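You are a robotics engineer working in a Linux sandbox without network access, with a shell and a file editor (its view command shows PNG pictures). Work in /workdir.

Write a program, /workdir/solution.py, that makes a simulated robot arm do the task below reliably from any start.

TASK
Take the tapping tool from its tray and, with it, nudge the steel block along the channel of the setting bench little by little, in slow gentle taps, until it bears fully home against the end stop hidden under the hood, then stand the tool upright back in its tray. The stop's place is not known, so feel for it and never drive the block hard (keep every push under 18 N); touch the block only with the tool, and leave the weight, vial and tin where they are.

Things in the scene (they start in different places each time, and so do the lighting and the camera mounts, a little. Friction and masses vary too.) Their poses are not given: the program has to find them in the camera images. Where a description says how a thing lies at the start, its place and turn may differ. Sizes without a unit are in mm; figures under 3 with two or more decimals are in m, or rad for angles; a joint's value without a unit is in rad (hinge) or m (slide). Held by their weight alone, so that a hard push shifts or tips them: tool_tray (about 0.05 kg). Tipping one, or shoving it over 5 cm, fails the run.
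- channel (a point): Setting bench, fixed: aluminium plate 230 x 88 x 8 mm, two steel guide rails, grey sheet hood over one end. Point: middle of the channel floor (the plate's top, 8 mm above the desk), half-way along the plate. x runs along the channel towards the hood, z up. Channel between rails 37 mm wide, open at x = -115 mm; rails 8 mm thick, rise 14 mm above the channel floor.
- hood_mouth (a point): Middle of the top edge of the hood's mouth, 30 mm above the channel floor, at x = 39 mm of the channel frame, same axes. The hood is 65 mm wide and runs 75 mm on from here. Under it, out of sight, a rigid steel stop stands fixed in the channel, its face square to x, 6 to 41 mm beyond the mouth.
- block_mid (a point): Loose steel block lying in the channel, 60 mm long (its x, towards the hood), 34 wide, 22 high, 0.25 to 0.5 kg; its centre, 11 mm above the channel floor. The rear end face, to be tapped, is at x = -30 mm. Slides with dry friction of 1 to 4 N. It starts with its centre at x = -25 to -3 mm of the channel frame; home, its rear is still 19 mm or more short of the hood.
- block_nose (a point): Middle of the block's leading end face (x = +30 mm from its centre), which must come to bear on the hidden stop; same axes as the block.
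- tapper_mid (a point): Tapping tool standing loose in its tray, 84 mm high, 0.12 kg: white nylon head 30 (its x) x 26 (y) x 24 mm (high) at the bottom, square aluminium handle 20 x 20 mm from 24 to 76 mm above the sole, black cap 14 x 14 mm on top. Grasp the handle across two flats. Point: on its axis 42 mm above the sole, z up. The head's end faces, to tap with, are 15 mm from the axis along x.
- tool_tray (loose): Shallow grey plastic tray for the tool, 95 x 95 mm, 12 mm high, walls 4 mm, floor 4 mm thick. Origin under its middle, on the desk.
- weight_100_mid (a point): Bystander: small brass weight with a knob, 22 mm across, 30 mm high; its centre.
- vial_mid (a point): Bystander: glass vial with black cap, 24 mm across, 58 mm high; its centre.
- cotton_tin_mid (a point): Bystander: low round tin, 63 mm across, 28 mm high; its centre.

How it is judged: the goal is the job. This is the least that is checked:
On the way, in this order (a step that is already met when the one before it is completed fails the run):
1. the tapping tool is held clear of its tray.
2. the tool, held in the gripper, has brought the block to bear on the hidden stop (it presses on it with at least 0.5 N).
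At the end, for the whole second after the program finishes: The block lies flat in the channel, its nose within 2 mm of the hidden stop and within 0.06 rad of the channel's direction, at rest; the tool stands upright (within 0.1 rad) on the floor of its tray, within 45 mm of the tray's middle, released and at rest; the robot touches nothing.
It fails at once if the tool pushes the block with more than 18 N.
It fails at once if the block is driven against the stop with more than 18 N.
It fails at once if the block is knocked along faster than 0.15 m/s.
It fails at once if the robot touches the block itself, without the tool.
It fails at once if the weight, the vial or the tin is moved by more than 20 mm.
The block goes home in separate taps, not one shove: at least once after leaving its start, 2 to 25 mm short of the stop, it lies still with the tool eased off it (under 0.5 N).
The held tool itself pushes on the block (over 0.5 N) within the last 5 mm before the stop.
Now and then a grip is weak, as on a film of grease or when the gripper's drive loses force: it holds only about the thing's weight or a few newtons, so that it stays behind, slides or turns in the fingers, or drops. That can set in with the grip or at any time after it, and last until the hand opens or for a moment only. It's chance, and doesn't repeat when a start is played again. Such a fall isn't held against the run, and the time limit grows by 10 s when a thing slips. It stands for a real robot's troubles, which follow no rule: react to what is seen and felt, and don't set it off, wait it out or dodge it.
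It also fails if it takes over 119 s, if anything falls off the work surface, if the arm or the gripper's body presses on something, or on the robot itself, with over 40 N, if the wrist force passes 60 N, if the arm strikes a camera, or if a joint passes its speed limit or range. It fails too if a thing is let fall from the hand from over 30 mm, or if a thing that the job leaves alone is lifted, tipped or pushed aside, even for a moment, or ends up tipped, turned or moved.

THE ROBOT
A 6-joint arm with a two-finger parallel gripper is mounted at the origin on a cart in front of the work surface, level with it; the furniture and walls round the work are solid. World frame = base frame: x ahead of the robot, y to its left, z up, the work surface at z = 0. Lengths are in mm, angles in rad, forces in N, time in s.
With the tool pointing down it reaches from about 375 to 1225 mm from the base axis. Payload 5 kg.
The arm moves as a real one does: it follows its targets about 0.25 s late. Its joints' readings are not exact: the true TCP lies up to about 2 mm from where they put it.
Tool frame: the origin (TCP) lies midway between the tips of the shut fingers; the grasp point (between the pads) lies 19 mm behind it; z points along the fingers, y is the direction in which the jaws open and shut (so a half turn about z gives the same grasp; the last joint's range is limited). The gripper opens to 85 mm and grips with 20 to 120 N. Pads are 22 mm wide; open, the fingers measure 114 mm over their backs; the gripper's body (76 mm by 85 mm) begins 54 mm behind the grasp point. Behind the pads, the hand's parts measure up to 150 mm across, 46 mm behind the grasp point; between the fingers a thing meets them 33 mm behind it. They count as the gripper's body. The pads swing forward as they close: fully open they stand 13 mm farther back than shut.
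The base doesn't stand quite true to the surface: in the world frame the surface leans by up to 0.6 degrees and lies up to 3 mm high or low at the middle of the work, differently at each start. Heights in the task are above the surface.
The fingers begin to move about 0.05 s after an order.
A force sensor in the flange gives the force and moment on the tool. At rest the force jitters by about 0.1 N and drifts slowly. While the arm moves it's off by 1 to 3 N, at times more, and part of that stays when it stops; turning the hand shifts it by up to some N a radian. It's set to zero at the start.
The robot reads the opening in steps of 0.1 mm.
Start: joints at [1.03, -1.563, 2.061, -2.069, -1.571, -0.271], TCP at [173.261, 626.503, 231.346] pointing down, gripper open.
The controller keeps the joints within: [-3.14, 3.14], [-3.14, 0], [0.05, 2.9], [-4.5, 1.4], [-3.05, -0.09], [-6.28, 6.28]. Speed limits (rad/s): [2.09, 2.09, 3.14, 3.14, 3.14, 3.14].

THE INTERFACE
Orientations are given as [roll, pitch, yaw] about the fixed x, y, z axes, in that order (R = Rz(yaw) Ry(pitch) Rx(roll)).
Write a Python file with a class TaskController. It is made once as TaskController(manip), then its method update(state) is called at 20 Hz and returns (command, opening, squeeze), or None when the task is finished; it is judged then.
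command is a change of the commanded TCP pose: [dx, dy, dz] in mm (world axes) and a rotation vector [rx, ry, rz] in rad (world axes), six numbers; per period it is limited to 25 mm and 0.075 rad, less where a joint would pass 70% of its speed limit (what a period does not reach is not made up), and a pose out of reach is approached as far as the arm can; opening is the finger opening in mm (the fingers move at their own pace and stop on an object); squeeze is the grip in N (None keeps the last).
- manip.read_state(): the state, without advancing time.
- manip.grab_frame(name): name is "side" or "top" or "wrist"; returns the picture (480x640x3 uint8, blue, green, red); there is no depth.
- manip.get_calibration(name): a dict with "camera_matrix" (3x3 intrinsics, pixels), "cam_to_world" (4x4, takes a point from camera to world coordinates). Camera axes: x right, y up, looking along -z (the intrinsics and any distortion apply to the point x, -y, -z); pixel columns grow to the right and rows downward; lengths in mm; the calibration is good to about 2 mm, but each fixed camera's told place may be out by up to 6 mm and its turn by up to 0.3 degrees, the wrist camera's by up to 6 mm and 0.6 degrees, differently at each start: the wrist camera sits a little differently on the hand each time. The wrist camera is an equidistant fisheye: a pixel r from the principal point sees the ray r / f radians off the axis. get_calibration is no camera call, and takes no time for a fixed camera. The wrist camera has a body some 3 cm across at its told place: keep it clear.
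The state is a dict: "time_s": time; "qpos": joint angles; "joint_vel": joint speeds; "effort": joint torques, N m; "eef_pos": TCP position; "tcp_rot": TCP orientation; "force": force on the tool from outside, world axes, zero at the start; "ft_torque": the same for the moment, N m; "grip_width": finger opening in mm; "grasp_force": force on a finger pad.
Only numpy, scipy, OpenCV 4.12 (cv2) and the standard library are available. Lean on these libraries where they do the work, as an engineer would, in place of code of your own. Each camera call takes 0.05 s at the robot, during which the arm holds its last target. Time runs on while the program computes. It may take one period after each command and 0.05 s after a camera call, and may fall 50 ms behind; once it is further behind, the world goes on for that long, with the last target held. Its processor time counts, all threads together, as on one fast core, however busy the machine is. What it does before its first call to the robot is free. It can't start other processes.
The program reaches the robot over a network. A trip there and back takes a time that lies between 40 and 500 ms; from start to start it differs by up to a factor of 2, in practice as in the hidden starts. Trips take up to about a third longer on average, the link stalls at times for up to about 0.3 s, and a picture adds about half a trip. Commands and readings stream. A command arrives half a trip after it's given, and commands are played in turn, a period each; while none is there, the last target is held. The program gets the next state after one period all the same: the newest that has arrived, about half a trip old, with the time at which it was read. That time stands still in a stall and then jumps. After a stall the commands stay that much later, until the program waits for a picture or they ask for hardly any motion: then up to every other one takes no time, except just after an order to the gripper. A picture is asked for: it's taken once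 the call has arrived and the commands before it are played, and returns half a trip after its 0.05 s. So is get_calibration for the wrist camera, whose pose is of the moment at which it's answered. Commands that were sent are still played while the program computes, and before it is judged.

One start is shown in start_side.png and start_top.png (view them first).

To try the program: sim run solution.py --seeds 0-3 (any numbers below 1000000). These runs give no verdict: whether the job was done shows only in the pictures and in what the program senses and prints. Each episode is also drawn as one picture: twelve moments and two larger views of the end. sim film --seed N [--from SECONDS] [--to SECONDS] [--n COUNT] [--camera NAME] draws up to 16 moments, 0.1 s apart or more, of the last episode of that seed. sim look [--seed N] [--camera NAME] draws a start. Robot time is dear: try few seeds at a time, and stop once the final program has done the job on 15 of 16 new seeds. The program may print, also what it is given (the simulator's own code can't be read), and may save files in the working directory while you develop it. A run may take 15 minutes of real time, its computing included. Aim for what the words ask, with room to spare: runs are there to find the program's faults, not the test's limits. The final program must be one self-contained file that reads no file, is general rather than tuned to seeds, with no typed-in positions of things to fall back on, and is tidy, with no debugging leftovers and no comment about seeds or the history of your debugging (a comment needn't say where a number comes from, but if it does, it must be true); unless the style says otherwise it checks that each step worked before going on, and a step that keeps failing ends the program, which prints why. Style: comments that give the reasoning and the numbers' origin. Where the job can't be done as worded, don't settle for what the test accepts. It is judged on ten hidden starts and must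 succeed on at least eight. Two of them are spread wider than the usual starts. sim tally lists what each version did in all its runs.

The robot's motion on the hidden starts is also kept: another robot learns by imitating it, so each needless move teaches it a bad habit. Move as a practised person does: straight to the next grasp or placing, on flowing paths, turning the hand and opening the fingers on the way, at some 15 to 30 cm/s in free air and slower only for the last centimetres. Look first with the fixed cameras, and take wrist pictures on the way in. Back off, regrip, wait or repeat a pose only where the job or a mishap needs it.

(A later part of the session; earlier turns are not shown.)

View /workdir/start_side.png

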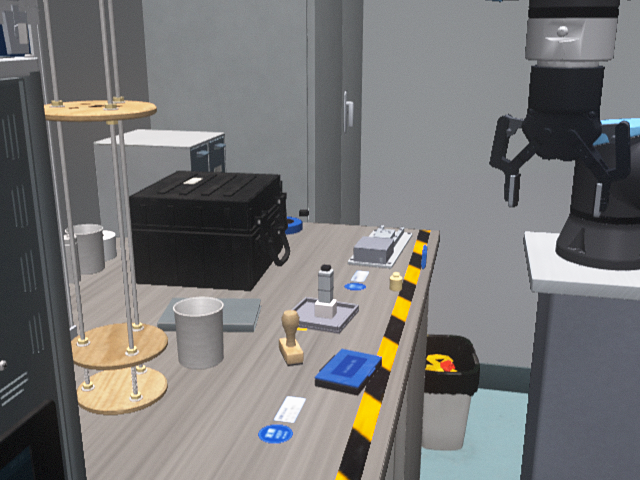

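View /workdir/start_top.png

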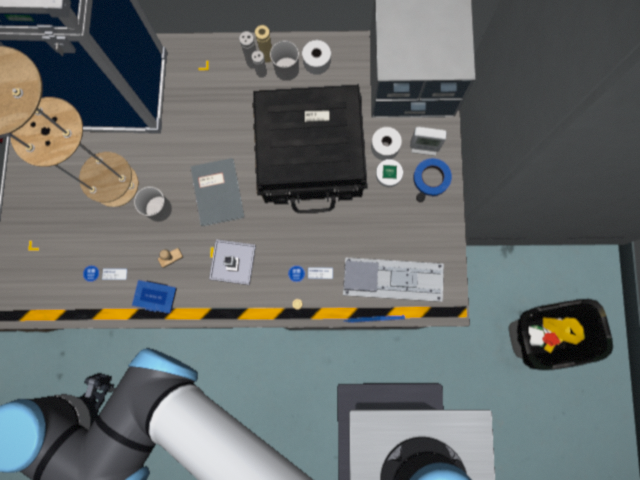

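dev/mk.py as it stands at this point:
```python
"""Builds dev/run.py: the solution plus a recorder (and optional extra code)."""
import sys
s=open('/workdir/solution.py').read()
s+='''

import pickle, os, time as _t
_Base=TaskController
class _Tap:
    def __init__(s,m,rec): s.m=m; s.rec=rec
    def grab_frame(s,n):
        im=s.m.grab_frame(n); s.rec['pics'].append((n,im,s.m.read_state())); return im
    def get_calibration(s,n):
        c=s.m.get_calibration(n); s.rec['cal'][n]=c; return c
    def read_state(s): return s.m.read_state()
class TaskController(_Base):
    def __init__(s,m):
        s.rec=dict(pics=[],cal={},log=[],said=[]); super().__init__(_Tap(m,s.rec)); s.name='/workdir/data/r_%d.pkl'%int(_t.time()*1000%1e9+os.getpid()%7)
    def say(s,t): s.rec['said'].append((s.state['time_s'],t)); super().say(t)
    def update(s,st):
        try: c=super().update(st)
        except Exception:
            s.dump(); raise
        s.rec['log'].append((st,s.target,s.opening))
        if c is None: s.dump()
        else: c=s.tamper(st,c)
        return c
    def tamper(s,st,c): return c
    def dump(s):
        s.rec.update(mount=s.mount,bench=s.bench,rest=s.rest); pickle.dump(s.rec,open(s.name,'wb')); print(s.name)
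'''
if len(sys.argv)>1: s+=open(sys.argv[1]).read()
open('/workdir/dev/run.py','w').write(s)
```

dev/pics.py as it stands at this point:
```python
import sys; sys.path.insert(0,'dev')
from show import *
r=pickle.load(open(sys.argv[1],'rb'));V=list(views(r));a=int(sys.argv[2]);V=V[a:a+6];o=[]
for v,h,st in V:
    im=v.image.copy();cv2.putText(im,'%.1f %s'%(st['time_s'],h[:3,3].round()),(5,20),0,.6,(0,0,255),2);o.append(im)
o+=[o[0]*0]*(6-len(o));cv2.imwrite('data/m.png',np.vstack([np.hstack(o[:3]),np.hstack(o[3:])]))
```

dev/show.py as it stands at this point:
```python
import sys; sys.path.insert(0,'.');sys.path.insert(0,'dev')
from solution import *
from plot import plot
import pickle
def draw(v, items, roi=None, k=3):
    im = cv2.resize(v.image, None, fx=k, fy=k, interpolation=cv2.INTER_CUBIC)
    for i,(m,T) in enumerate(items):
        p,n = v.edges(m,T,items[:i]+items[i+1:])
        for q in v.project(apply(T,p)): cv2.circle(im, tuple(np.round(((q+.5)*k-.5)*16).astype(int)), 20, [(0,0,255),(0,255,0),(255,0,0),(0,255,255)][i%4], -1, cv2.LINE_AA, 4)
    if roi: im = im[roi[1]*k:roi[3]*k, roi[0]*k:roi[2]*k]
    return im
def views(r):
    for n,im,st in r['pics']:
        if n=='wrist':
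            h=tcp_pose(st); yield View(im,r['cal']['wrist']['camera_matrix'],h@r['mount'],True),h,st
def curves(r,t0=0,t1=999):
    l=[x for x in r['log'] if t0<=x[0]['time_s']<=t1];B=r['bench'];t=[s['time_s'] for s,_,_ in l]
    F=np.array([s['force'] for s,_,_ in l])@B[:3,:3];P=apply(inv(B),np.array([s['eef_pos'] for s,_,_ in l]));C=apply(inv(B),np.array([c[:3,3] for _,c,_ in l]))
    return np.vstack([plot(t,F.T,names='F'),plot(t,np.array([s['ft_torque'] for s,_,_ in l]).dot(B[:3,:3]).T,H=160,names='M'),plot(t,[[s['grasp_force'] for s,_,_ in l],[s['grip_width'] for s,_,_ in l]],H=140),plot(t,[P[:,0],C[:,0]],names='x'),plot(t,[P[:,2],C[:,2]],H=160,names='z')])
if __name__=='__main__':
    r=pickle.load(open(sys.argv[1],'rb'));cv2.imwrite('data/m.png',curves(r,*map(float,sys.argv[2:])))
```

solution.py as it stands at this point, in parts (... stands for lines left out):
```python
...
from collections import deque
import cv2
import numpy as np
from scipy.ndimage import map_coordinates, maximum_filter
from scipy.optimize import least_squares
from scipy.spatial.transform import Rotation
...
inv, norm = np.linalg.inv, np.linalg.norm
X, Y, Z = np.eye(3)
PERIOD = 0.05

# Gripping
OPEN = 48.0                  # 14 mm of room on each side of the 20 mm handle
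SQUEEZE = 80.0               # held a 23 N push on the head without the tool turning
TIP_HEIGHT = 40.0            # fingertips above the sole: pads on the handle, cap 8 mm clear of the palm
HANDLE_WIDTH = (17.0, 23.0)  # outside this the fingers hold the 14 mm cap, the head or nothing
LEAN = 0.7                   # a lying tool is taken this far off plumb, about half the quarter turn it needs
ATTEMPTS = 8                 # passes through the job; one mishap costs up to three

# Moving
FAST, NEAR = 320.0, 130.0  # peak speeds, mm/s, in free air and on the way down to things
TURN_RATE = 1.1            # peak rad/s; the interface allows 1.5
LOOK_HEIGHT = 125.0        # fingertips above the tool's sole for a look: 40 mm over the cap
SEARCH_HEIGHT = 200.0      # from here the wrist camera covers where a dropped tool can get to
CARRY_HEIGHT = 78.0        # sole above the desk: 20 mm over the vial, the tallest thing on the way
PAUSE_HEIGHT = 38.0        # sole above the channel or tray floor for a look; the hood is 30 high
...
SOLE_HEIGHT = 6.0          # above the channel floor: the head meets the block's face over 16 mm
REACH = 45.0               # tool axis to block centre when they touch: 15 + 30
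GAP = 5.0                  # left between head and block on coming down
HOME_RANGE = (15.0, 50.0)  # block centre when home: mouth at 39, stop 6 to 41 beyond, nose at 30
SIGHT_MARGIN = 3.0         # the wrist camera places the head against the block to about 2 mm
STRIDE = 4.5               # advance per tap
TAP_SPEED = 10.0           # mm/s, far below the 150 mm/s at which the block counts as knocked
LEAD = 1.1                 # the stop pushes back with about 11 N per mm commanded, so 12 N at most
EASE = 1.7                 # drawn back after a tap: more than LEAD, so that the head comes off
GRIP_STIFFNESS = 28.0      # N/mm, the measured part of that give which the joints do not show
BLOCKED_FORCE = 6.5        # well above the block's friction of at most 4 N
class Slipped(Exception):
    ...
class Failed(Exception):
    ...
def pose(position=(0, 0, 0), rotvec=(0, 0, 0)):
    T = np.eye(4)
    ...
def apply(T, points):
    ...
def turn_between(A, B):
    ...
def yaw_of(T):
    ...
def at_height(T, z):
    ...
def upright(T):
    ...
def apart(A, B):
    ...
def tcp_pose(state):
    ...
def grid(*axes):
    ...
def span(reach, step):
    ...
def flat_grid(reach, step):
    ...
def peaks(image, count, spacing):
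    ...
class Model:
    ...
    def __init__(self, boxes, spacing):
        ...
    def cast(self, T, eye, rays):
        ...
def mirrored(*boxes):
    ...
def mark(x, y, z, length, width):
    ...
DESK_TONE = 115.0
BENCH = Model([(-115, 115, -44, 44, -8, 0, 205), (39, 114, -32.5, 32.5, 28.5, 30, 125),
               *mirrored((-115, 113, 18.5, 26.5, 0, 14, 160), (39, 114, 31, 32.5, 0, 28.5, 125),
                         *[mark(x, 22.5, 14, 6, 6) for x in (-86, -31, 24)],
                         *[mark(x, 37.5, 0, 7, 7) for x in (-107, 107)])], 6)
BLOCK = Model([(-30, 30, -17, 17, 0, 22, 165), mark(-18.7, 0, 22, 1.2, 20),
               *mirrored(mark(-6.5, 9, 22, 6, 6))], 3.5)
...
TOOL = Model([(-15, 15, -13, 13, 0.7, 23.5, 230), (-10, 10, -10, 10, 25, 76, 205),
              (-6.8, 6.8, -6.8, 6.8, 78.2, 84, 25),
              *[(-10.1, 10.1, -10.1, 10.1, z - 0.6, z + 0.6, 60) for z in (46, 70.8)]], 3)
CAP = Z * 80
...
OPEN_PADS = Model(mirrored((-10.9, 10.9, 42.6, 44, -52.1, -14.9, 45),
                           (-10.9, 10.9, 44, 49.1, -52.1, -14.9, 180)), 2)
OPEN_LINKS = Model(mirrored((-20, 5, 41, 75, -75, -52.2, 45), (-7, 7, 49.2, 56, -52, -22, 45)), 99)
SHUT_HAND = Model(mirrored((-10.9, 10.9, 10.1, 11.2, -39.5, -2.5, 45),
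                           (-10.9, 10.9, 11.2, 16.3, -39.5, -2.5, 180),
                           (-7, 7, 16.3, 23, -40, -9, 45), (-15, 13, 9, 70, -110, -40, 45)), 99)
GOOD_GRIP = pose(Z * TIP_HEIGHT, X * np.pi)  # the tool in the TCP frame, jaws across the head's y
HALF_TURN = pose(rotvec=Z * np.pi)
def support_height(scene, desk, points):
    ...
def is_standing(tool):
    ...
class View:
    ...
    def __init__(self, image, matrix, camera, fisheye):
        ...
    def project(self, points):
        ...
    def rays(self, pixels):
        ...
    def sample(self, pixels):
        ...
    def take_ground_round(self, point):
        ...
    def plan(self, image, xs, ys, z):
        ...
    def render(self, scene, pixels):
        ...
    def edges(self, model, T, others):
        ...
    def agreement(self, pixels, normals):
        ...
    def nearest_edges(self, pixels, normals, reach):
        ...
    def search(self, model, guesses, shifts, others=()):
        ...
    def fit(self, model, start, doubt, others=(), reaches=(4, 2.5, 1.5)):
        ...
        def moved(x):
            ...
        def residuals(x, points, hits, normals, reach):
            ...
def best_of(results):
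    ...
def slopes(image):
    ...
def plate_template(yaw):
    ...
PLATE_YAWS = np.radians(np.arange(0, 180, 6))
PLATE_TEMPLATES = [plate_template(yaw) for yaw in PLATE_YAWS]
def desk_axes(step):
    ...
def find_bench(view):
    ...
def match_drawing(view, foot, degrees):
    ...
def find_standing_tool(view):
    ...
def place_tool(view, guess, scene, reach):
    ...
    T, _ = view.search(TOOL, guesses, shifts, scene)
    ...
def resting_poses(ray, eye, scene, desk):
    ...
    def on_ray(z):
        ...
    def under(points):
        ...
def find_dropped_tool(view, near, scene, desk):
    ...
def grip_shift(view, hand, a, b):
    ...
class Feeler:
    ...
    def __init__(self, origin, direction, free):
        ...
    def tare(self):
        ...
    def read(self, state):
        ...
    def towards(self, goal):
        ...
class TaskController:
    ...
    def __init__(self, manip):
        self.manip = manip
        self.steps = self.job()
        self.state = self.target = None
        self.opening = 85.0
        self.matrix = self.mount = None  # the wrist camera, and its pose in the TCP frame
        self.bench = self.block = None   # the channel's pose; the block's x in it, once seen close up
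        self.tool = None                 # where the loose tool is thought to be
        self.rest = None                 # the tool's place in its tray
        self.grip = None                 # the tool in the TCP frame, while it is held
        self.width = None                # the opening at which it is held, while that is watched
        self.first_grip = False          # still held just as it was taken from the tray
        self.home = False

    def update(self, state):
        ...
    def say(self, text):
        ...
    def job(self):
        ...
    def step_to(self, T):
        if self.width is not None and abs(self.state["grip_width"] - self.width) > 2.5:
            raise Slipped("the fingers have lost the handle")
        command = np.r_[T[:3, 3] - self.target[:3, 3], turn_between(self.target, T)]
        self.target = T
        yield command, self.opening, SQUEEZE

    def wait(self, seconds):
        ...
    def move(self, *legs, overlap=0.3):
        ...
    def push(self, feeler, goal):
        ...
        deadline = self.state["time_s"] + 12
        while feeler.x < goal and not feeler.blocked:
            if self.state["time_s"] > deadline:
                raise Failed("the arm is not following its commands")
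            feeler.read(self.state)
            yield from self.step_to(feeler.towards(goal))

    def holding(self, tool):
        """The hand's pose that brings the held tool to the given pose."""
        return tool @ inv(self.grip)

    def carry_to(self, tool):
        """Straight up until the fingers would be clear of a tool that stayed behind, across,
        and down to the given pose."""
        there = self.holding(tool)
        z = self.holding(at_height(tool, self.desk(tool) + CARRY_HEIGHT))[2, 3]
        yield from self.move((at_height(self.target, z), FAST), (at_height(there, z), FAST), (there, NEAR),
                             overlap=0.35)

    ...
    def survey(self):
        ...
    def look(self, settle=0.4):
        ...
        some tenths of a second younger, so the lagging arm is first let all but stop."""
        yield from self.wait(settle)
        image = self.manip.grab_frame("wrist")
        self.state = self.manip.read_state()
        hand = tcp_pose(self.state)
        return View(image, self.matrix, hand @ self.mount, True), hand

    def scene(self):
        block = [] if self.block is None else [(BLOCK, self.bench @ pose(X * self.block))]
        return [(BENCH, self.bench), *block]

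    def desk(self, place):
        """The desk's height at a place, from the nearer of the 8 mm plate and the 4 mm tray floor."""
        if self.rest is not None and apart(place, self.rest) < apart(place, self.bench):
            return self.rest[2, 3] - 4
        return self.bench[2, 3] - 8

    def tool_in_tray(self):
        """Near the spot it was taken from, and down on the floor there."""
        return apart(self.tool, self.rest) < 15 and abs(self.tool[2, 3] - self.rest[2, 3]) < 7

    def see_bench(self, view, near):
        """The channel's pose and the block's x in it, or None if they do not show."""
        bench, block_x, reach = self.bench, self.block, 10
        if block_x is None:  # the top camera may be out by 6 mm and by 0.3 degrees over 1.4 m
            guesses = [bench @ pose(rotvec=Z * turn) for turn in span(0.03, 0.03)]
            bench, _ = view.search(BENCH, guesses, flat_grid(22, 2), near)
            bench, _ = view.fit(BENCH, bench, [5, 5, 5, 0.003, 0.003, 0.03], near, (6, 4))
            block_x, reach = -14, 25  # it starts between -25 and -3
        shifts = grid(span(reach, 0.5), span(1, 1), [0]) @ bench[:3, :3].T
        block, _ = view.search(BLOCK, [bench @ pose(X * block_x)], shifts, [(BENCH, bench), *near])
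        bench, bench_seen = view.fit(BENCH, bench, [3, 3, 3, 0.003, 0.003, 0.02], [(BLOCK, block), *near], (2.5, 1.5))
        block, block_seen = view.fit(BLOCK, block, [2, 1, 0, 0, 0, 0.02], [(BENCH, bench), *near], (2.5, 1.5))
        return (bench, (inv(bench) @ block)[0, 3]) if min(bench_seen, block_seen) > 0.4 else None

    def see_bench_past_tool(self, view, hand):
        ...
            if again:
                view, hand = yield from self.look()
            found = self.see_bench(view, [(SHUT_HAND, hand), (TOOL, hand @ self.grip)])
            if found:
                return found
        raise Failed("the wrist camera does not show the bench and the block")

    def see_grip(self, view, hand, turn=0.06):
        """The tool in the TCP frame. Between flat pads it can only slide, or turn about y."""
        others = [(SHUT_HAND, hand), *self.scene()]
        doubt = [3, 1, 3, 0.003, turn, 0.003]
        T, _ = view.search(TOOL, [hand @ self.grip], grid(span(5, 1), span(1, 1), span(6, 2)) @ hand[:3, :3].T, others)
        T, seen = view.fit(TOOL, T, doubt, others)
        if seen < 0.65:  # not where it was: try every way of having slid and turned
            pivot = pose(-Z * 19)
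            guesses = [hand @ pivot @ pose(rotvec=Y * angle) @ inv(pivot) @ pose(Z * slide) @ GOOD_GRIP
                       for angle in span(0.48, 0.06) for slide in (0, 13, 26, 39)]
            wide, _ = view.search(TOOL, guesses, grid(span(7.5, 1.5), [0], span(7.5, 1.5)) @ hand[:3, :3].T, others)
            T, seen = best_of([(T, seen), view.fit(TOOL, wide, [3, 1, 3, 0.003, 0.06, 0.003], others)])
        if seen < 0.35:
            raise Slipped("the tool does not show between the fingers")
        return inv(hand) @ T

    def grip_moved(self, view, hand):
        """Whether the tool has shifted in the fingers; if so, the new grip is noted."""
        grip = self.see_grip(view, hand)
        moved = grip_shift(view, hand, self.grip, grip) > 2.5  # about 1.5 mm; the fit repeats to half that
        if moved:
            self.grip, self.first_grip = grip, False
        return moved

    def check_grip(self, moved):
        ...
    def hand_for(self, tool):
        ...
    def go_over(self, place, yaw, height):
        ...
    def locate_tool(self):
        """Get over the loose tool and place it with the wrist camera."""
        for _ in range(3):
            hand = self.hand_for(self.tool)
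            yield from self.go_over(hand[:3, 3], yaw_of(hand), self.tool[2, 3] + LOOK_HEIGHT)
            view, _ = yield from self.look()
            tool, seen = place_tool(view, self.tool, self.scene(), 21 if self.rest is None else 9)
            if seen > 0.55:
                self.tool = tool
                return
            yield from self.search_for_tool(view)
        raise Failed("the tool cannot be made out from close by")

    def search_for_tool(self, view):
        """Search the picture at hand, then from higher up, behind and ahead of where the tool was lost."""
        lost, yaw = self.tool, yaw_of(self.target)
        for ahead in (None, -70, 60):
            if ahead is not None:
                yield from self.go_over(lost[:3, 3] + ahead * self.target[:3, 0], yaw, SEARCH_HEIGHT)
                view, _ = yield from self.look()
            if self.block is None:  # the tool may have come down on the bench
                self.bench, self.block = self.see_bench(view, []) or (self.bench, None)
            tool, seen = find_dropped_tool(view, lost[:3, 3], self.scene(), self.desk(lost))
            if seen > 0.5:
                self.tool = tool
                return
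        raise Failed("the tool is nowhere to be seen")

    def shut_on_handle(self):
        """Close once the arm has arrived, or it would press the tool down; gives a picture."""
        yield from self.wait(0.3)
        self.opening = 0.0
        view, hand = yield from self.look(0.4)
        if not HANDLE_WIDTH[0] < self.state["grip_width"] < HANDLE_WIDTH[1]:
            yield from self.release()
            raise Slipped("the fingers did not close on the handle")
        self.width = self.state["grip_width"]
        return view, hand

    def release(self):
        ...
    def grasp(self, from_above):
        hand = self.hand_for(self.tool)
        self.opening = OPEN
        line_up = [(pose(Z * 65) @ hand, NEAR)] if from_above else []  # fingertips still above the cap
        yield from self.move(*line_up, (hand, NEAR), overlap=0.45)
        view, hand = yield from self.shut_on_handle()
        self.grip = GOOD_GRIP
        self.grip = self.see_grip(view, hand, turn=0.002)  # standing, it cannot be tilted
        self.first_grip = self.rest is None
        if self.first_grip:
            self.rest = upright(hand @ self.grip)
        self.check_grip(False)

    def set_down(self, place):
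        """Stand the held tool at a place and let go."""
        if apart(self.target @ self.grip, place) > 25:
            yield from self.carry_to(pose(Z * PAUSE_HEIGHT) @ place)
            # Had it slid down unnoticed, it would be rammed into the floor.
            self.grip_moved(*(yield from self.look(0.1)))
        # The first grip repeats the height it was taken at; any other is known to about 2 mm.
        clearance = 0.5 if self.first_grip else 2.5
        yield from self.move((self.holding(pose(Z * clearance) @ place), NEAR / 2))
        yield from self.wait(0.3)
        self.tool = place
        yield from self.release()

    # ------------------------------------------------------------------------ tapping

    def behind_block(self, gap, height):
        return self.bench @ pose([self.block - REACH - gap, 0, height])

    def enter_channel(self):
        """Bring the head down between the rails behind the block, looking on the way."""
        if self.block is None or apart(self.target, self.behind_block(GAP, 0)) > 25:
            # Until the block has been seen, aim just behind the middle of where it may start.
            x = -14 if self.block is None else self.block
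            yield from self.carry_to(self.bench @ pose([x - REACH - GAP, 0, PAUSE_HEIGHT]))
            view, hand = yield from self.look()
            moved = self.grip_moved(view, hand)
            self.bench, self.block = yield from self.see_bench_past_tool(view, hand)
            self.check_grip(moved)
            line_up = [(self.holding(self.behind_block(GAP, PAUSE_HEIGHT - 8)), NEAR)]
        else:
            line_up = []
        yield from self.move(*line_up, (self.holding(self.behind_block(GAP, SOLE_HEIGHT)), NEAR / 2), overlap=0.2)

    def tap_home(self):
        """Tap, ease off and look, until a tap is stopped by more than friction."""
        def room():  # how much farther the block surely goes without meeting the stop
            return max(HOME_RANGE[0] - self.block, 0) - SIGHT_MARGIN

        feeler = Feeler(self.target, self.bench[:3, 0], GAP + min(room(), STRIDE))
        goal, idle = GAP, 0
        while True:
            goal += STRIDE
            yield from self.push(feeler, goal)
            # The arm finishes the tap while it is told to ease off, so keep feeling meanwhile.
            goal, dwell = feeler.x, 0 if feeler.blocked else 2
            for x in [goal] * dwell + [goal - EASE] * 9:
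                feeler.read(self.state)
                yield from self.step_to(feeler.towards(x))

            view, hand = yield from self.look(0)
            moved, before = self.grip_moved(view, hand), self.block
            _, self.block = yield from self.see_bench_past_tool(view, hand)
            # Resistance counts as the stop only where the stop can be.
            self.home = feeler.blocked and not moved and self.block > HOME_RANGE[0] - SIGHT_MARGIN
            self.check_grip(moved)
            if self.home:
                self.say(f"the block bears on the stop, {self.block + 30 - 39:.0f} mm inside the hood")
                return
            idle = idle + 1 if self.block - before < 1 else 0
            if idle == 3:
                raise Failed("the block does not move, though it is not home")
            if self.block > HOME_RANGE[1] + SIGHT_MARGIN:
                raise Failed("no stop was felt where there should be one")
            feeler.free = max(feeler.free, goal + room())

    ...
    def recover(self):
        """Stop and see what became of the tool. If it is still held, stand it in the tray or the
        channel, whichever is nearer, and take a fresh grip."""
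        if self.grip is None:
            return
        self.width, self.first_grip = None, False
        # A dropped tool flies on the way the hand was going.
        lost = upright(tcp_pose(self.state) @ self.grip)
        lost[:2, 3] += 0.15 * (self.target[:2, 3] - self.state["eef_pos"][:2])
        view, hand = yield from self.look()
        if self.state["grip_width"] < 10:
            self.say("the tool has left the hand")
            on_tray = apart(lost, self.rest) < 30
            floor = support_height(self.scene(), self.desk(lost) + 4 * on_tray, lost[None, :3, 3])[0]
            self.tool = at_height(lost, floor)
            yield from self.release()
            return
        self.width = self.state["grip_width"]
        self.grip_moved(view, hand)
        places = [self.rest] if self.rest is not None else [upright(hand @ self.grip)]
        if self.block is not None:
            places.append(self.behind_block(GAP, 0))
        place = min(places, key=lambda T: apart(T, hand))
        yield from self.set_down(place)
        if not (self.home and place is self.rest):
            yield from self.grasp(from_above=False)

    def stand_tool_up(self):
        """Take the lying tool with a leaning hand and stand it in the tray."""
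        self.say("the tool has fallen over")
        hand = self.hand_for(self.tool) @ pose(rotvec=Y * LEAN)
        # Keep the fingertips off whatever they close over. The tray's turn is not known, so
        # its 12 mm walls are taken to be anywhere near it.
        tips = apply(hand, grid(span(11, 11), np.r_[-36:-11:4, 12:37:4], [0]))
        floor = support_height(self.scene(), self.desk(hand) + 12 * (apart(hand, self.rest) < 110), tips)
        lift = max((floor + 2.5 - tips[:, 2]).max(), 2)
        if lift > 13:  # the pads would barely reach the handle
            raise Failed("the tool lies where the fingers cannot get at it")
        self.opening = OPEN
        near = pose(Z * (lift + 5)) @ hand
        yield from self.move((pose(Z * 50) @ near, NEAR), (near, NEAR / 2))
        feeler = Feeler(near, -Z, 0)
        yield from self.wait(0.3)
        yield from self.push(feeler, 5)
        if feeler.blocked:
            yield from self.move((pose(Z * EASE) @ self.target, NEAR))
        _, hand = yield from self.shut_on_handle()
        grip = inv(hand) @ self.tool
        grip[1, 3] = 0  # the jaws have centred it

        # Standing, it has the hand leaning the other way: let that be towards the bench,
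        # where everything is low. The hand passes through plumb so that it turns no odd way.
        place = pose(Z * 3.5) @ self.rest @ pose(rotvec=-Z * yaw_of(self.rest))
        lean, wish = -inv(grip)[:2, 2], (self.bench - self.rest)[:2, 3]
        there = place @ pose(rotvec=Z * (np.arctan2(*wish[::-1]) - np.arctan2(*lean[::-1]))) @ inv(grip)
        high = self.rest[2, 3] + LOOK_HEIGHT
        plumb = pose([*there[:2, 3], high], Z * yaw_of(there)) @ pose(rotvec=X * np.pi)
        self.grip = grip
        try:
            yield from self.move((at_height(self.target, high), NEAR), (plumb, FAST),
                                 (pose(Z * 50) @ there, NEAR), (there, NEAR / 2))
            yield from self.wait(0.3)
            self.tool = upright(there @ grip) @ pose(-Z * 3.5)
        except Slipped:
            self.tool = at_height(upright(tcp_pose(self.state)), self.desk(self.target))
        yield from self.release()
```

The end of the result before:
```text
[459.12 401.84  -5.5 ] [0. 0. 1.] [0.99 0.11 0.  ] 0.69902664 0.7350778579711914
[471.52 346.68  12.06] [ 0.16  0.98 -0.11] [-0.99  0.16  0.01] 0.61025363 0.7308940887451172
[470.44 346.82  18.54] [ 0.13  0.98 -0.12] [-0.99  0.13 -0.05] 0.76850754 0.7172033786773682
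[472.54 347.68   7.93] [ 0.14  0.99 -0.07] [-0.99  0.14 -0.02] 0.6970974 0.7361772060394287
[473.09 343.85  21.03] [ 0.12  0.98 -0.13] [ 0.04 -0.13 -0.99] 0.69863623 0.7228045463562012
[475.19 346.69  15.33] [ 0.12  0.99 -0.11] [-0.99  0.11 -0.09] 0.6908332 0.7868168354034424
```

```bash
cd /workdir; python3 dev/mk.py dev/extra.py; echo "drop out 100" > dev/mode.txt; sim run dev/run.py --seeds 3 | grep -v " grip "; echo "drop out 300" > dev/mode.txt; sim run dev/run.py --seeds 3 | grep -v " grip "
```

```text
seed 3: ran (41.28 s, 1.97 s of it while the program computed)
  peaks (forces smoothed over 0.04 s; joint_speed as a share of its limit): {'wrist_N': 32.55, 'joint_speed': 0.46}
  printed:
       place [459.1 401.9  -5.3] [0. 0. 1.] 0.11 0.7
    TAMPER at 8.8
      9.2 s  mishap: the fingers have lost the handle
     10.0 s  the tool has left the hand
       place [464.7 303.3  -9.3] [0. 0. 1.] 2.49 0.07
       place [221.7 598.4  12.6] [ 0.99  0.15 -0.06] -2.99 0.0
       place [477.4 336.4  27.3] [ 0.15  0.97 -0.17] -2.36 0.67
       place [479.  338.8  20.4] [ 0.15  0.98 -0.13] 2.97 0.76
     16.6 s  the tool has fallen over
       place [462.  406.4  -5.6] [0. 0. 1.] -3.01 0.79
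     39.8 s  giving up: the wrist camera does not show the bench and the block
    /workdir/data/r_215953676.pkl
seed 3 drawn, picture: /workdir/pics/film_15_3.png
1 run
seed 3: stopped at 33.18 s: the force at the wrist passed 60 N (33.18 s, 2.88 s of it while the program computed)
  peaks (forces smoothed over 0.04 s; joint_speed as a share of its limit): {'wrist_N': 60.48, 'joint_speed': 0.46}
  printed:
       place [459.1 401.9  -5.3] [0. 0. 1.] 0.11 0.7
    TAMPER at 9.4
      9.8 s  mishap: the fingers have lost the handle
     10.7 s  the tool has left the hand
       place [485.4 128.3  -7.2] [0. 0. 1.] 1.89 0.09
       place [322.4 285.7  14.3] [ 0.74 -0.67 -0.07] -2.77 0.24
       place [441.5 424.5  17.2] [ 0.19 -0.98 -0.06] 1.76 0.0
       place [493.2 159.8   1.7] [ 0.01  1.   -0.01] -2.74 0.82
       place [518.5  56.1   5.4] [0. 0. 1.] 0.4 0.32
       place [495.1 163.5   4.3] [ 0.01  1.   -0.03] -1.83 0.8
     21.5 s  the tool has fallen over
seed 3 drawn, picture: /workdir/pics/film_16_3.png
1 run
```

```bash
cd /workdir; python3 dev/pics.py data/r_215953676.pkl 5; cp data/m.png data/m2.png; python3 dev/show.py data/r_215953676.pkl 16 40; sim film --seed 3 --from 21 --to 33.2 --n 16
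```

View /workdir/data/m2.png

View /workdir/data/m.png

View /workdir/pics/film_16_3.png

```text
picture: /workdir/pics/part_0_3.png
```

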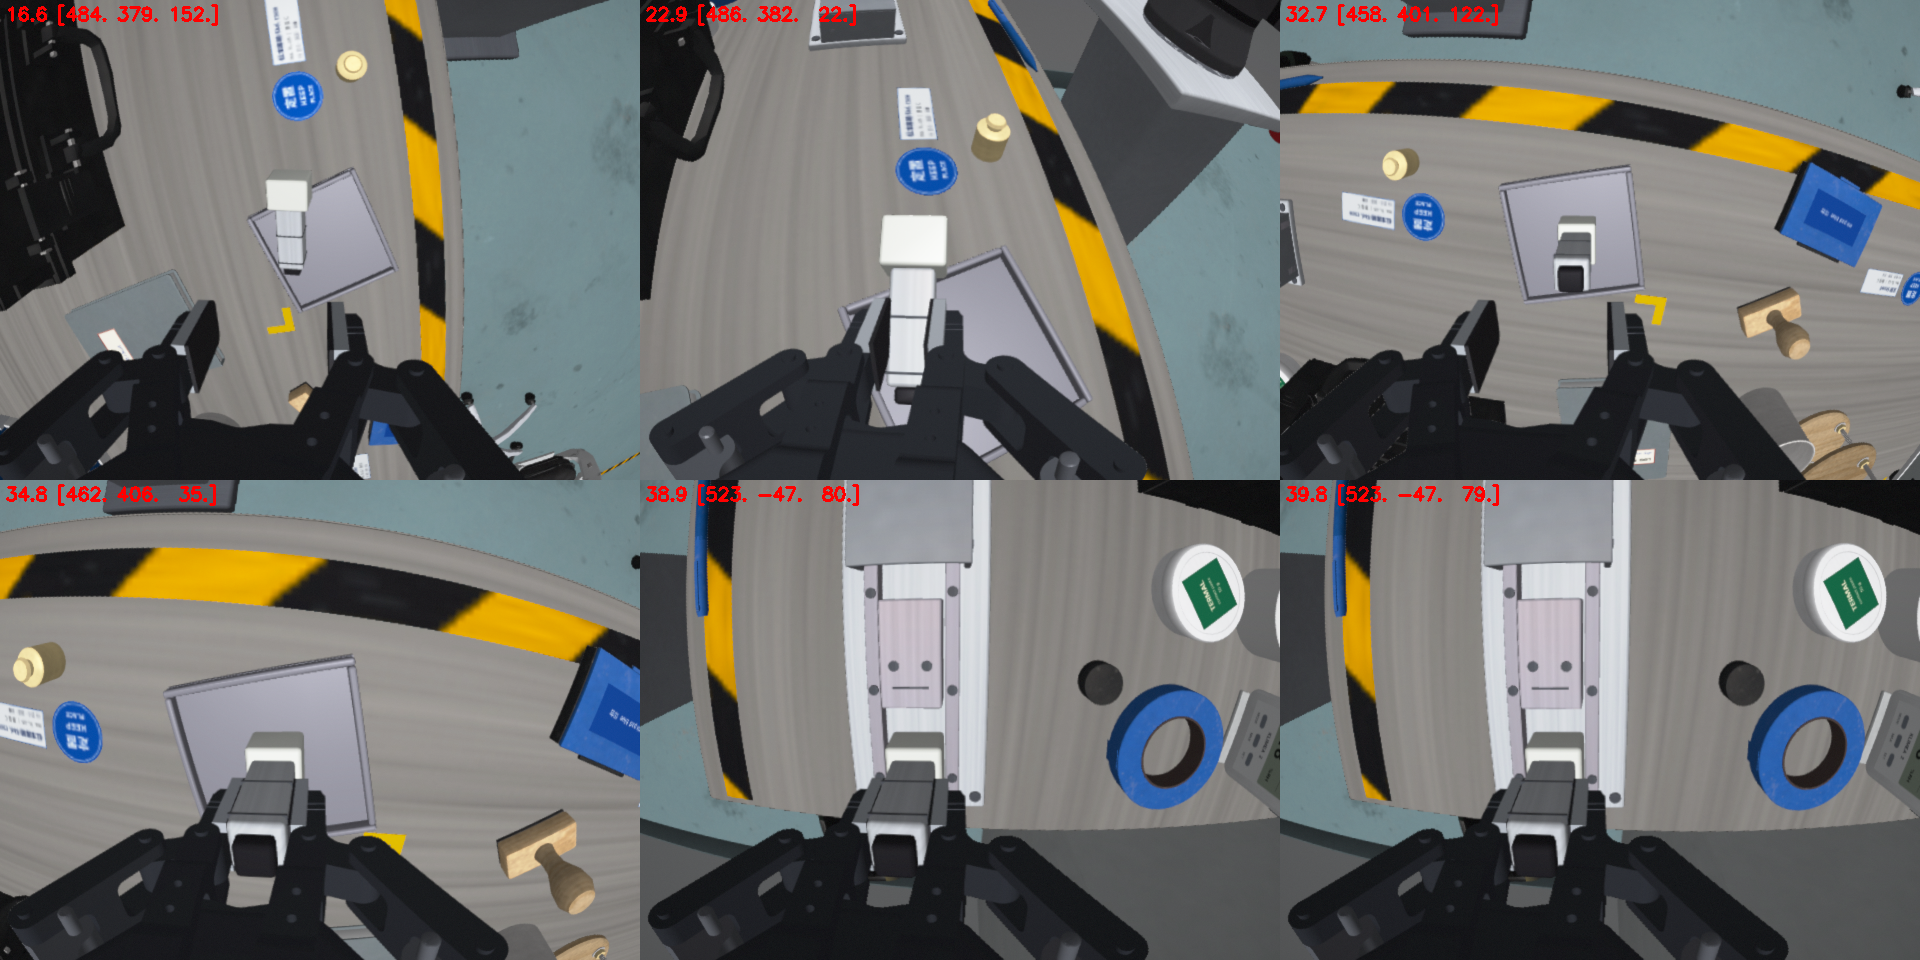

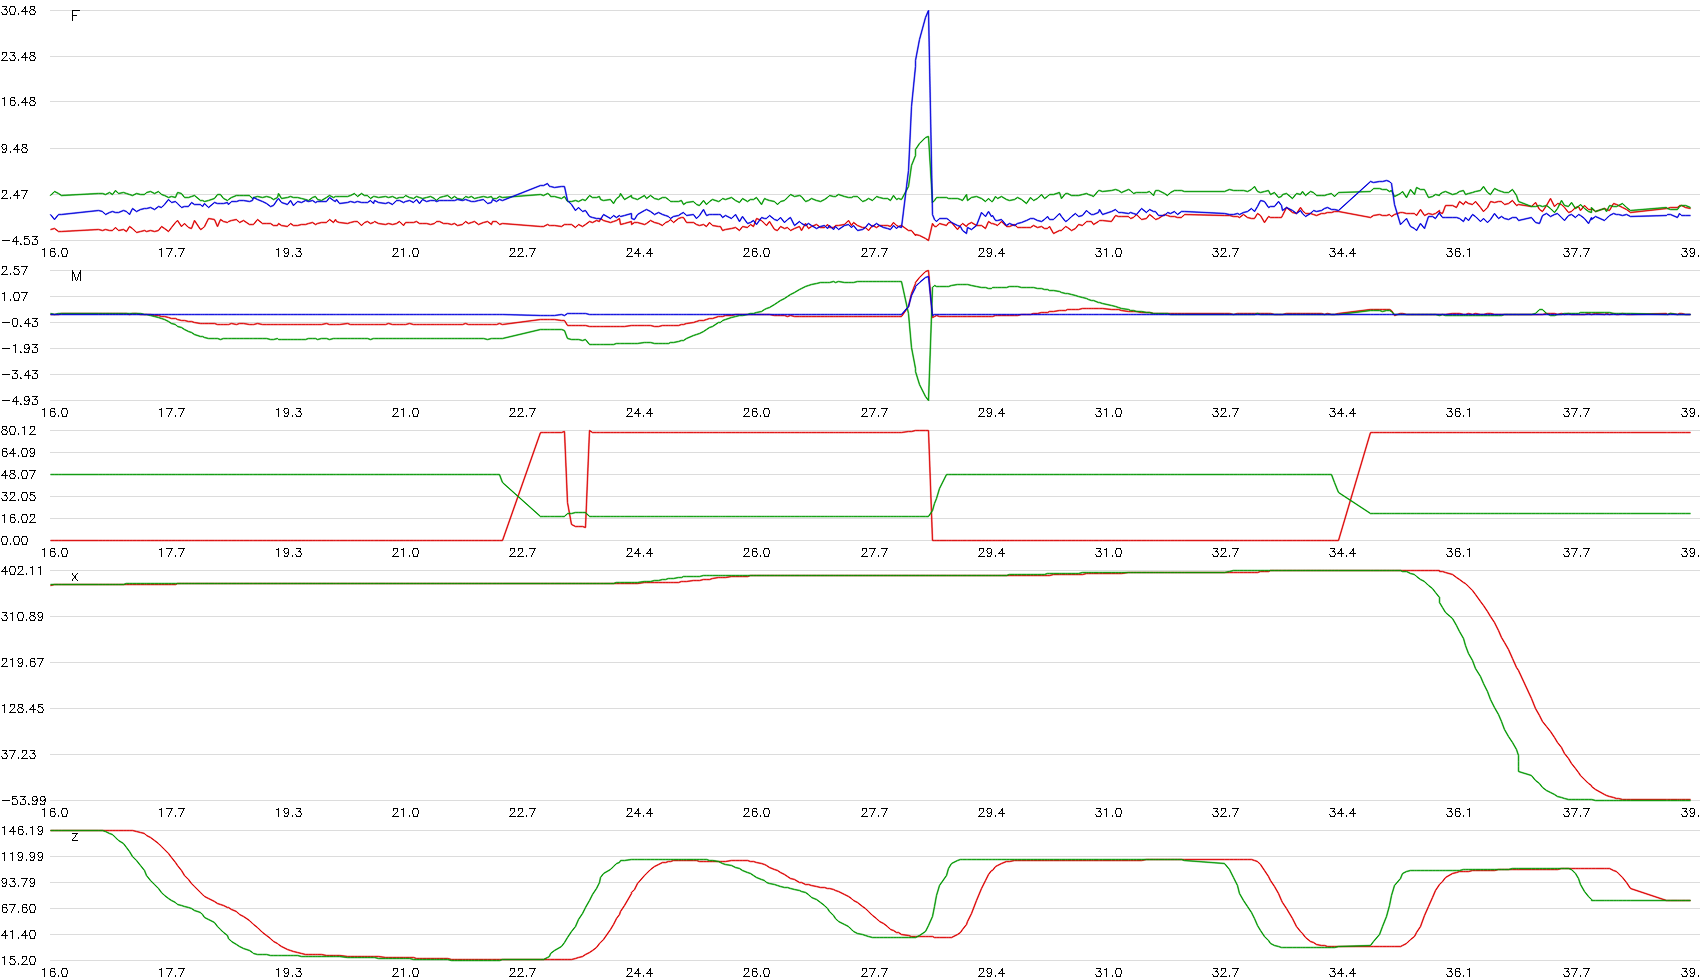

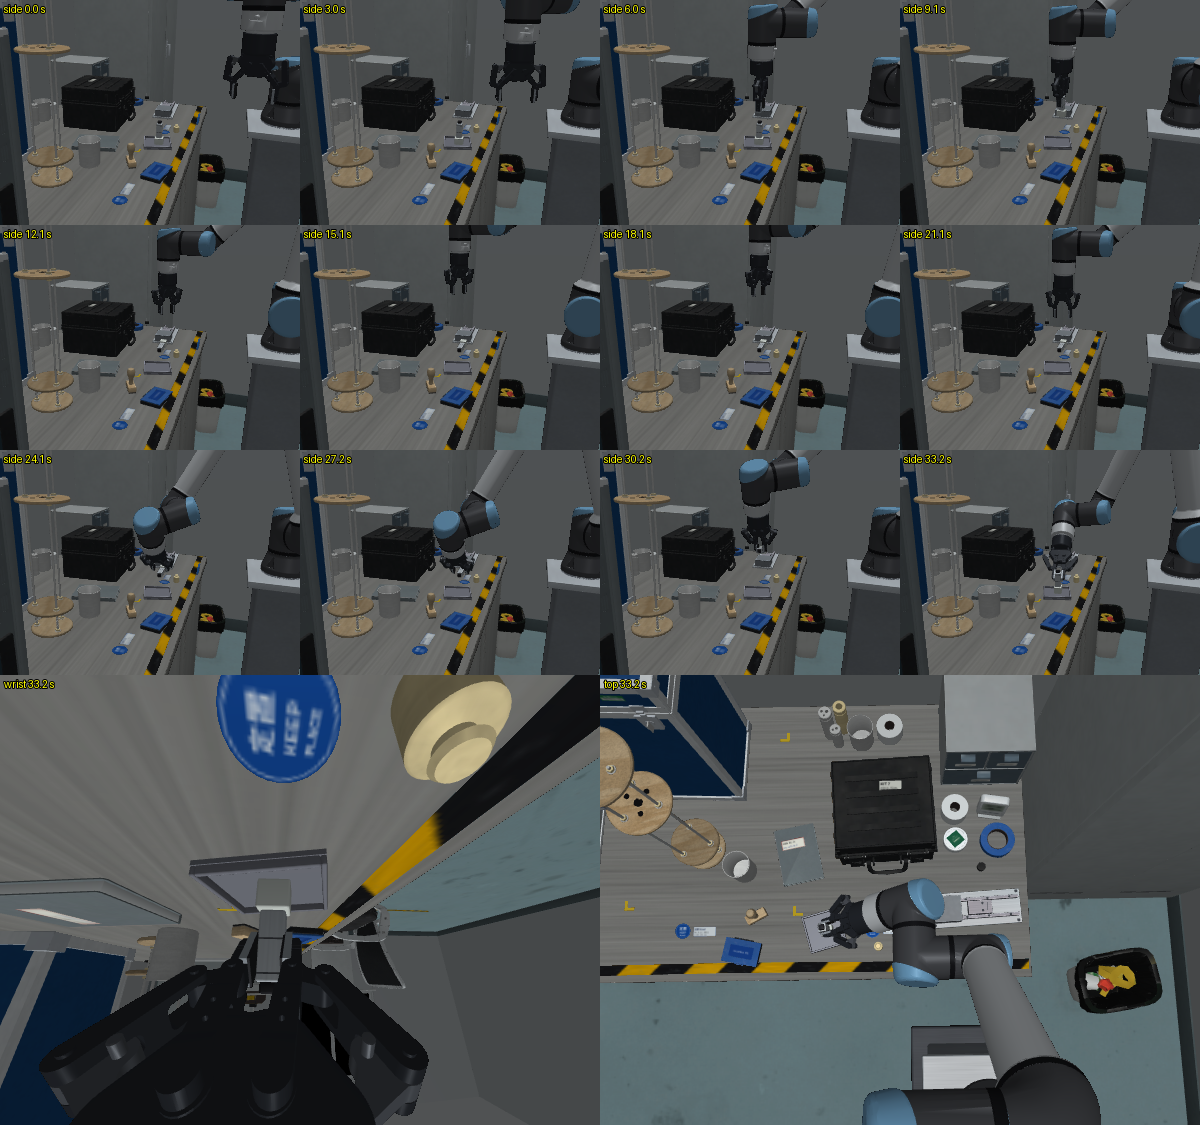

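```bash
cd /workdir; python3 - <<'E'
s=open('solution.py').read()
def rep(a,b):
    global s
    assert a in s,a
    s=s.replace(a,b)
rep("HANDLE_WIDTH = (17.0, 23.0)  #","HANDLE_WIDTH = (15.5, 23.0)  #")
rep('''abs(self.state["grip_width"] - self.width) > 2.5''','''self.state["grip_width"] < self.width - 3''')
rep('''    def holding(self, tool):''','''    def feel_down(self, depth):
        """Lower the hand by up to a depth, stopping on whatever it meets."""
        yield from self.wait(0.3)
        yield from self.push(Feeler(self.target, -Z, 0), depth)

    def holding(self, tool):''')
rep('''        feeler = Feeler(near, -Z, 0)
        yield from self.wait(0.3)
        yield from self.push(feeler, 5)
        if feeler.blocked:
            yield from self.move((pose(Z * EASE) @ self.target, NEAR))
''','''        yield from self.feel_down(5)
''')
rep('''        yield from self.push(Feeler(self.target, -Z, 0), depth)
''','''        feeler = Feeler(self.target, -Z, 0)
        yield from self.push(feeler, depth)
        if feeler.blocked:
            yield from self.move((pose(Z * LEAD) @ self.target, NEAR))
''')
rep('''        place = pose(Z * 3.5) @ self.rest @ pose(rotvec=-Z * yaw_of(self.rest))''','''        # This grip is known only to some 6 mm, so the floor is felt for.
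        place = pose(self.rest[:3, 3] + Z * 9)''')
rep('''            yield from self.wait(0.3)
            self.tool = upright(there @ grip) @ pose(-Z * 3.5)''','''            yield from self.feel_down(14)
            self.tool = at_height(upright(there @ grip), self.rest[2, 3])''')
rep('''+ 12
''','''+ 15
''')
a=s.index('    def see_bench(self');b=s.index('    def see_grip(')
s=s[:a]+'''    def see_bench(self, view, near, afresh):
        """The channel's pose and the block's x in it, or None if they do not show."""
        bench, block_x, reach = self.bench, self.block, 10
        if afresh:  # the top camera may be out by 6 mm and by 0.3 degrees over 1.4 m
            guesses = [bench @ pose(rotvec=Z * turn) for turn in span(0.03, 0.03)]
            bench, _ = view.search(BENCH, guesses, flat_grid(22, 2), near)
            bench, _ = view.fit(BENCH, bench, [5, 5, 5, 0.003, 0.003, 0.03], near, (6, 4))
            block_x, reach = self.block_guess(), 22
        shifts = grid(span(reach, 0.5), span(1, 1), [0]) @ bench[:3, :3].T
        block, _ = view.search(BLOCK, [bench @ pose(X * block_x)], shifts, [(BENCH, bench), *near])
        bench, bench_seen = view.fit(BENCH, bench, [3, 3, 3, 0.003, 0.003, 0.02], [(BLOCK, block), *near], (2.5, 1.5))
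        block, block_seen = view.fit(BLOCK, block, [2, 1, 0, 0, 0, 0.02], [(BENCH, bench), *near], (2.5, 1.5))
        return (bench, (inv(bench) @ block)[0, 3]) if min(bench_seen, block_seen) > 0.4 else None

    def see_bench_past_tool(self, view, hand, afresh):
        """see_bench with the tool in the hand; a second picture is taken if need be."""
        for again in (False, True):
            if again:
                view, hand = yield from self.look()
            found = self.see_bench(view, [(SHUT_HAND, hand), (TOOL, hand @ self.grip)], afresh or again)
            if found:
                return found
        raise Failed("the wrist camera does not show the bench and the block")

'''+s[b:]
rep('''    def scene(self):
        block = [] if self.block is None else [(BLOCK, self.bench @ pose(X * self.block))]
        return [(BENCH, self.bench), *block]
''','''    def block_guess(self):
        """Until it has been seen, the middle of the stretch it starts in, -25 to -3."""
        return -14 if self.block is None else self.block

    def scene(self):
        return [(BENCH, self.bench), (BLOCK, self.bench @ pose(X * self.block_guess()))]
''')
rep('''            if self.block is None:  # the tool may have come down on the bench
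                self.bench, self.block = self.see_bench(view, []) or (self.bench, None)''','''            if apart(lost, self.bench) < 180:  # the tool may have come down on it, or moved the block
                self.bench, self.block = self.see_bench(view, [], True) or (self.bench, self.block)''')
rep("[self.block - REACH - gap, 0, height]","[self.block_guess() - REACH - GAP, 0, height]")
rep("def behind_block(self, gap, height)","def behind_block(self, height)")
s=s.replace("behind_block(GAP, ","behind_block(")
a=s.index('    def enter_channel');b=s.index('    def tap_home')
s=s[:a]+'''    def enter_channel(self):
        """Bring the head down between the rails behind the block, looking on the way."""
        line_up = []
        if not self.near(self.behind_block(0)):
            yield from self.carry_to(self.behind_block(PAUSE_HEIGHT))
            view, hand = yield from self.look()
            moved = self.grip_moved(view, hand)
            self.bench, self.block = yield from self.see_bench_past_tool(view, hand, True)
            self.check_grip(moved)
            line_up = [(self.holding(self.behind_block(PAUSE_HEIGHT - 8)), NEAR)]
        yield from self.move(*line_up, (self.holding(self.behind_block(SOLE_HEIGHT)), NEAR / 2), overlap=0.2)

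'''+s[b:]
rep("see_bench_past_tool(view, hand)","see_bench_past_tool(view, hand, False)")
rep('''        if apart(self.target @ self.grip, place) > 25:''','''        if not self.near(place):''')
rep('''    def carry_to(self, tool):''','''    def near(self, place):
        """Whether the held tool can go straight to a place without brushing a rail or the block."""
        tool = self.target @ self.grip
        return apart(tool, place) < 8 and norm(turn_between(upright(tool), place)) < 0.1

    def carry_to(self, tool):''')
open('solution.py','w').write(s)
E
grep -n "near" solution.py | head -40
```

```text
6:Feeling: readings arrive too late to stop a push by force alone, so near the stop the
143:        near = np.minimum(a, b)
144:        enter = near.max(0)
147:        axis = near[:, k, box].argmax(0)
224:        return map_coordinates(self.grey, [pixels[..., 1], pixels[..., 0]], order=1, mode="nearest")
227:        """Read the ground's tone round a point, since glare can make the tray nearly as bright
265:    def nearest_edges(self, pixels, normals, reach):
312:            hits, found = self.nearest_edges(self.project(apply(moved(x), points)), normals, reach)
323:    """Brightness gradients, capped so that a faint edge counts nearly as much as a strong one."""
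394:    """The loose tool near a guess, as (pose, agreement). Its nearly square head is tried both ways round."""
430:def find_dropped_tool(view, near, scene, desk):
436:    view.take_ground_round(near)
601:    def near(self, place):
655:        """The desk's height at a place, from the nearer of the 8 mm plate and the 4 mm tray floor."""
664:    def see_bench(self, view, near, afresh):
669:            bench, _ = view.search(BENCH, guesses, flat_grid(22, 2), near)
670:            bench, _ = view.fit(BENCH, bench, [5, 5, 5, 0.003, 0.003, 0.03], near, (6, 4))
673:        block, _ = view.search(BLOCK, [bench @ pose(X * block_x)], shifts, [(BENCH, bench), *near])
674:        bench, bench_seen = view.fit(BENCH, bench, [3, 3, 3, 0.003, 0.003, 0.02], [(BLOCK, block), *near], (2.5, 1.5))
675:        block, block_seen = view.fit(BLOCK, block, [2, 1, 0, 0, 0, 0.02], [(BENCH, bench), *near], (2.5, 1.5))
802:        if not self.near(place):
821:        if not self.near(self.behind_block(0)):
866:        channel, whichever is nearer, and take a fresh grip."""
896:        # its 12 mm walls are taken to be anywhere near it.
903:        near = pose(Z * (lift + 5)) @ hand
904:        yield from self.move((pose(Z * 50) @ near, NEAR), (near, NEAR / 2))
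```

```bash
cd /workdir; python3 - <<'E'
s=open('solution.py').read()
def rep(a,b):
    global s
    assert a in s,a
    s=s.replace(a,b)
rep('''        z = self.holding(at_height(tool, self.desk(tool) + CARRY_HEIGHT))[2, 3]
''','''        z = there[2, 3]
        if apart(self.target, there) > 30:
            z += self.desk(tool) + CARRY_HEIGHT - tool[2, 3]
''')
rep('''                self.tool = tool
                return
            yield from self.search_for_tool(view)''','''                self.tool = tool
                if self.rest is None:
                    self.rest = tool
                return
            yield from self.search_for_tool(view)''')
rep("self.first_grip = self.rest is None","self.first_grip = self.tool_in_tray()")
s=s.replace("first_grip","from_tray")
rep("# The first grip repeats the height it was taken at; any other is known to about 2 mm.","# A grip taken in the tray repeats the height it was taken at; any other is known to about 2 mm.")
rep('''        places = [self.rest] if self.rest is not None else [upright(hand @ self.grip)]
        if self.block is not None:
            places.append(self.behind_block(0))
''','''        places = [self.rest] if self.block is None else [self.rest, self.behind_block(0)]
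''')
rep('''            feeler.free = max(feeler.free, goal + room())''','''            feeler.free = feeler.x if feeler.blocked else max(feeler.free, goal + room())''')
a=s.index('    def see_bench(self');b=s.index('    def see_bench_past_tool')
s=s[:a]+s[a:b].replace('near','others')+s[b:]
rep("def near(self, place)","def lined_up(self, place)");s=s.replace("self.near(","self.lined_up(")
rep('''        near = pose(Z * (lift + 5)) @ hand
        yield from self.move((pose(Z * 50) @ near, NEAR), (near, NEAR / 2))''','''        above = pose(Z * (lift + 5)) @ hand
        yield from self.move((pose(Z * 50) @ above, NEAR), (above, NEAR / 2))''')
open('solution.py','w').write(s)
s=open('dev/tamper.py').read()
s=s.replace("'back':","'lift':s.home and s.target[2,3]>s.bench[2,3]+val,'back':")
open('dev/tamper.py','w').write(s)
E
cat dev/tamper.py dev/verbose.py > dev/extra.py; python3 dev/mk.py dev/extra.py
t(){ echo "== $1"; echo "$1" > dev/mode.txt; sim run dev/run.py --seeds $2 | grep -v " grip \[.*px [01]\." | cut -c1-140; }
t "drop out 300" 3; t "drop lift 50" 7; t "blip3 out 60" 5
```

```text
== drop out 300
seed 3: ran (21.31 s, 4.08 s of it while the program computed)
  peaks (forces smoothed over 0.04 s; joint_speed as a share of its limit): {'wrist_N': 5.15, 'joint_speed': 0.46}
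  printed:
       place [459.1 401.9  -5.3] [0. 0. 1.] 0.11 0.7
       7.5 grip [ 1.  -0.6 37.9] -0.001 px 3.3 block None F 78
    TAMPER at 9.5
     10.5 s  mishap: the fingers have lost the handle
     11.3 s  the tool has left the hand
       place [515.3 -10.9  31.5] [0. 0. 1.] 1.48 0.14
       place [874.8  67.7  17.3] [-1.    0.03  0.02] -1.87 0.1
       place [699.2  -5.7  22.5] [-1.   -0.    0.05] 1.83 0.03
       place [ 486.9 -248.7    7.7] [-0.21  0.97 -0.11] -0.77 0.07
       place [878.4  65.9  11.9] [-1.   -0.05 -0.  ] -1.46 0.08
       place [643.2 362.9  10.5] [-0.42 -0.91 -0.06] 1.14 0.0
       place [420.8 293.1  10.5] [-0.6  -0.8  -0.06] 0.93 0.0
     18.8 s  giving up: the tool is nowhere to be seen
    /workdir/data/r_216130271.pkl
seed 3 drawn, picture: /workdir/pics/film_17_3.png
1 run
== drop lift 50
seed 7: ran (55.91 s, 3.36 s of it while the program computed)
  peaks (forces smoothed over 0.04 s; joint_speed as a share of its limit): {'wrist_N': 11.47, 'joint_speed': 0.54}
  printed:
       place [438.4 289.    3.4] [0. 0. 1.] 0.14 0.82
      7.7 s  mishap: the grip has gone weak
     35.6 s  the block bears on the stop, 16 mm inside the hood
    TAMPER at 35.7
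     36.8 s  mishap: the fingers have lost the handle
     37.7 s  the tool has left the hand
       place [455.2  15.6  14.5] [0. 0. 1.] 1.52 0.35
       place [875.6  24.8  18.7] [-0.86  0.51 -0.06] -0.54 0.0
       place [412.2 306.6  12.7] [-0.1  -0.99 -0.06] 1.47 0.0
       place [631.8 202.5  16.1] [ 0.19 -0.98 -0.06] 1.76 0.0
       place [452.6   4.6   4.2] [0. 0. 1.] 1.39 0.89
       place [453.1   6.    6.4] [0. 0. 1.] 1.41 0.76
       place [438.2 288.8   4.7] [0. 0. 1.] 0.15 0.79
     54.3 s  done: the block is home and the tool stands in its tray
    /workdir/data/r_216150622.pkl
seed 7 drawn, picture: /workdir/pics/film_18_7.png
1 run
== blip3 out 60
seed 5: ran (19.36 s, 1.9 s of it while the program computed)
  peaks (forces smoothed over 0.04 s; joint_speed as a share of its limit): {'wrist_N': 5.9, 'joint_speed': 0.5}
  printed:
       place [473.7 427.4   3.4] [0. 0. 1.] 0.22 0.79
       7.2 grip [-1.6 -0.3 40.8] -0.002 px 2.3 block None F 78
    TAMPER at 8.1
      8.9 s  mishap: the fingers have lost the handle
      9.8 s  the tool has left the hand
       place [ 4.757e+02  3.407e+02 -4.000e-01] [0. 0. 1.] 1.05 0.1
       place [348.2 688.9  16.1] [ 0.19 -0.98 -0.06] 1.76 0.0
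       place [484.7 337.   16.9] [ 0.86 -0.51 -0.08] 1.04 0.88
       place [486.2 336.2  12.1] [ 0.86 -0.51 -0.03] 1.04 0.75
     17.7 s  the tool has fallen over
     17.7 s  giving up: the tool lies where the fingers cannot get at it
    /workdir/data/r_216188338.pkl
seed 5 drawn, picture: /workdir/pics/film_19_5.png
1 run
```

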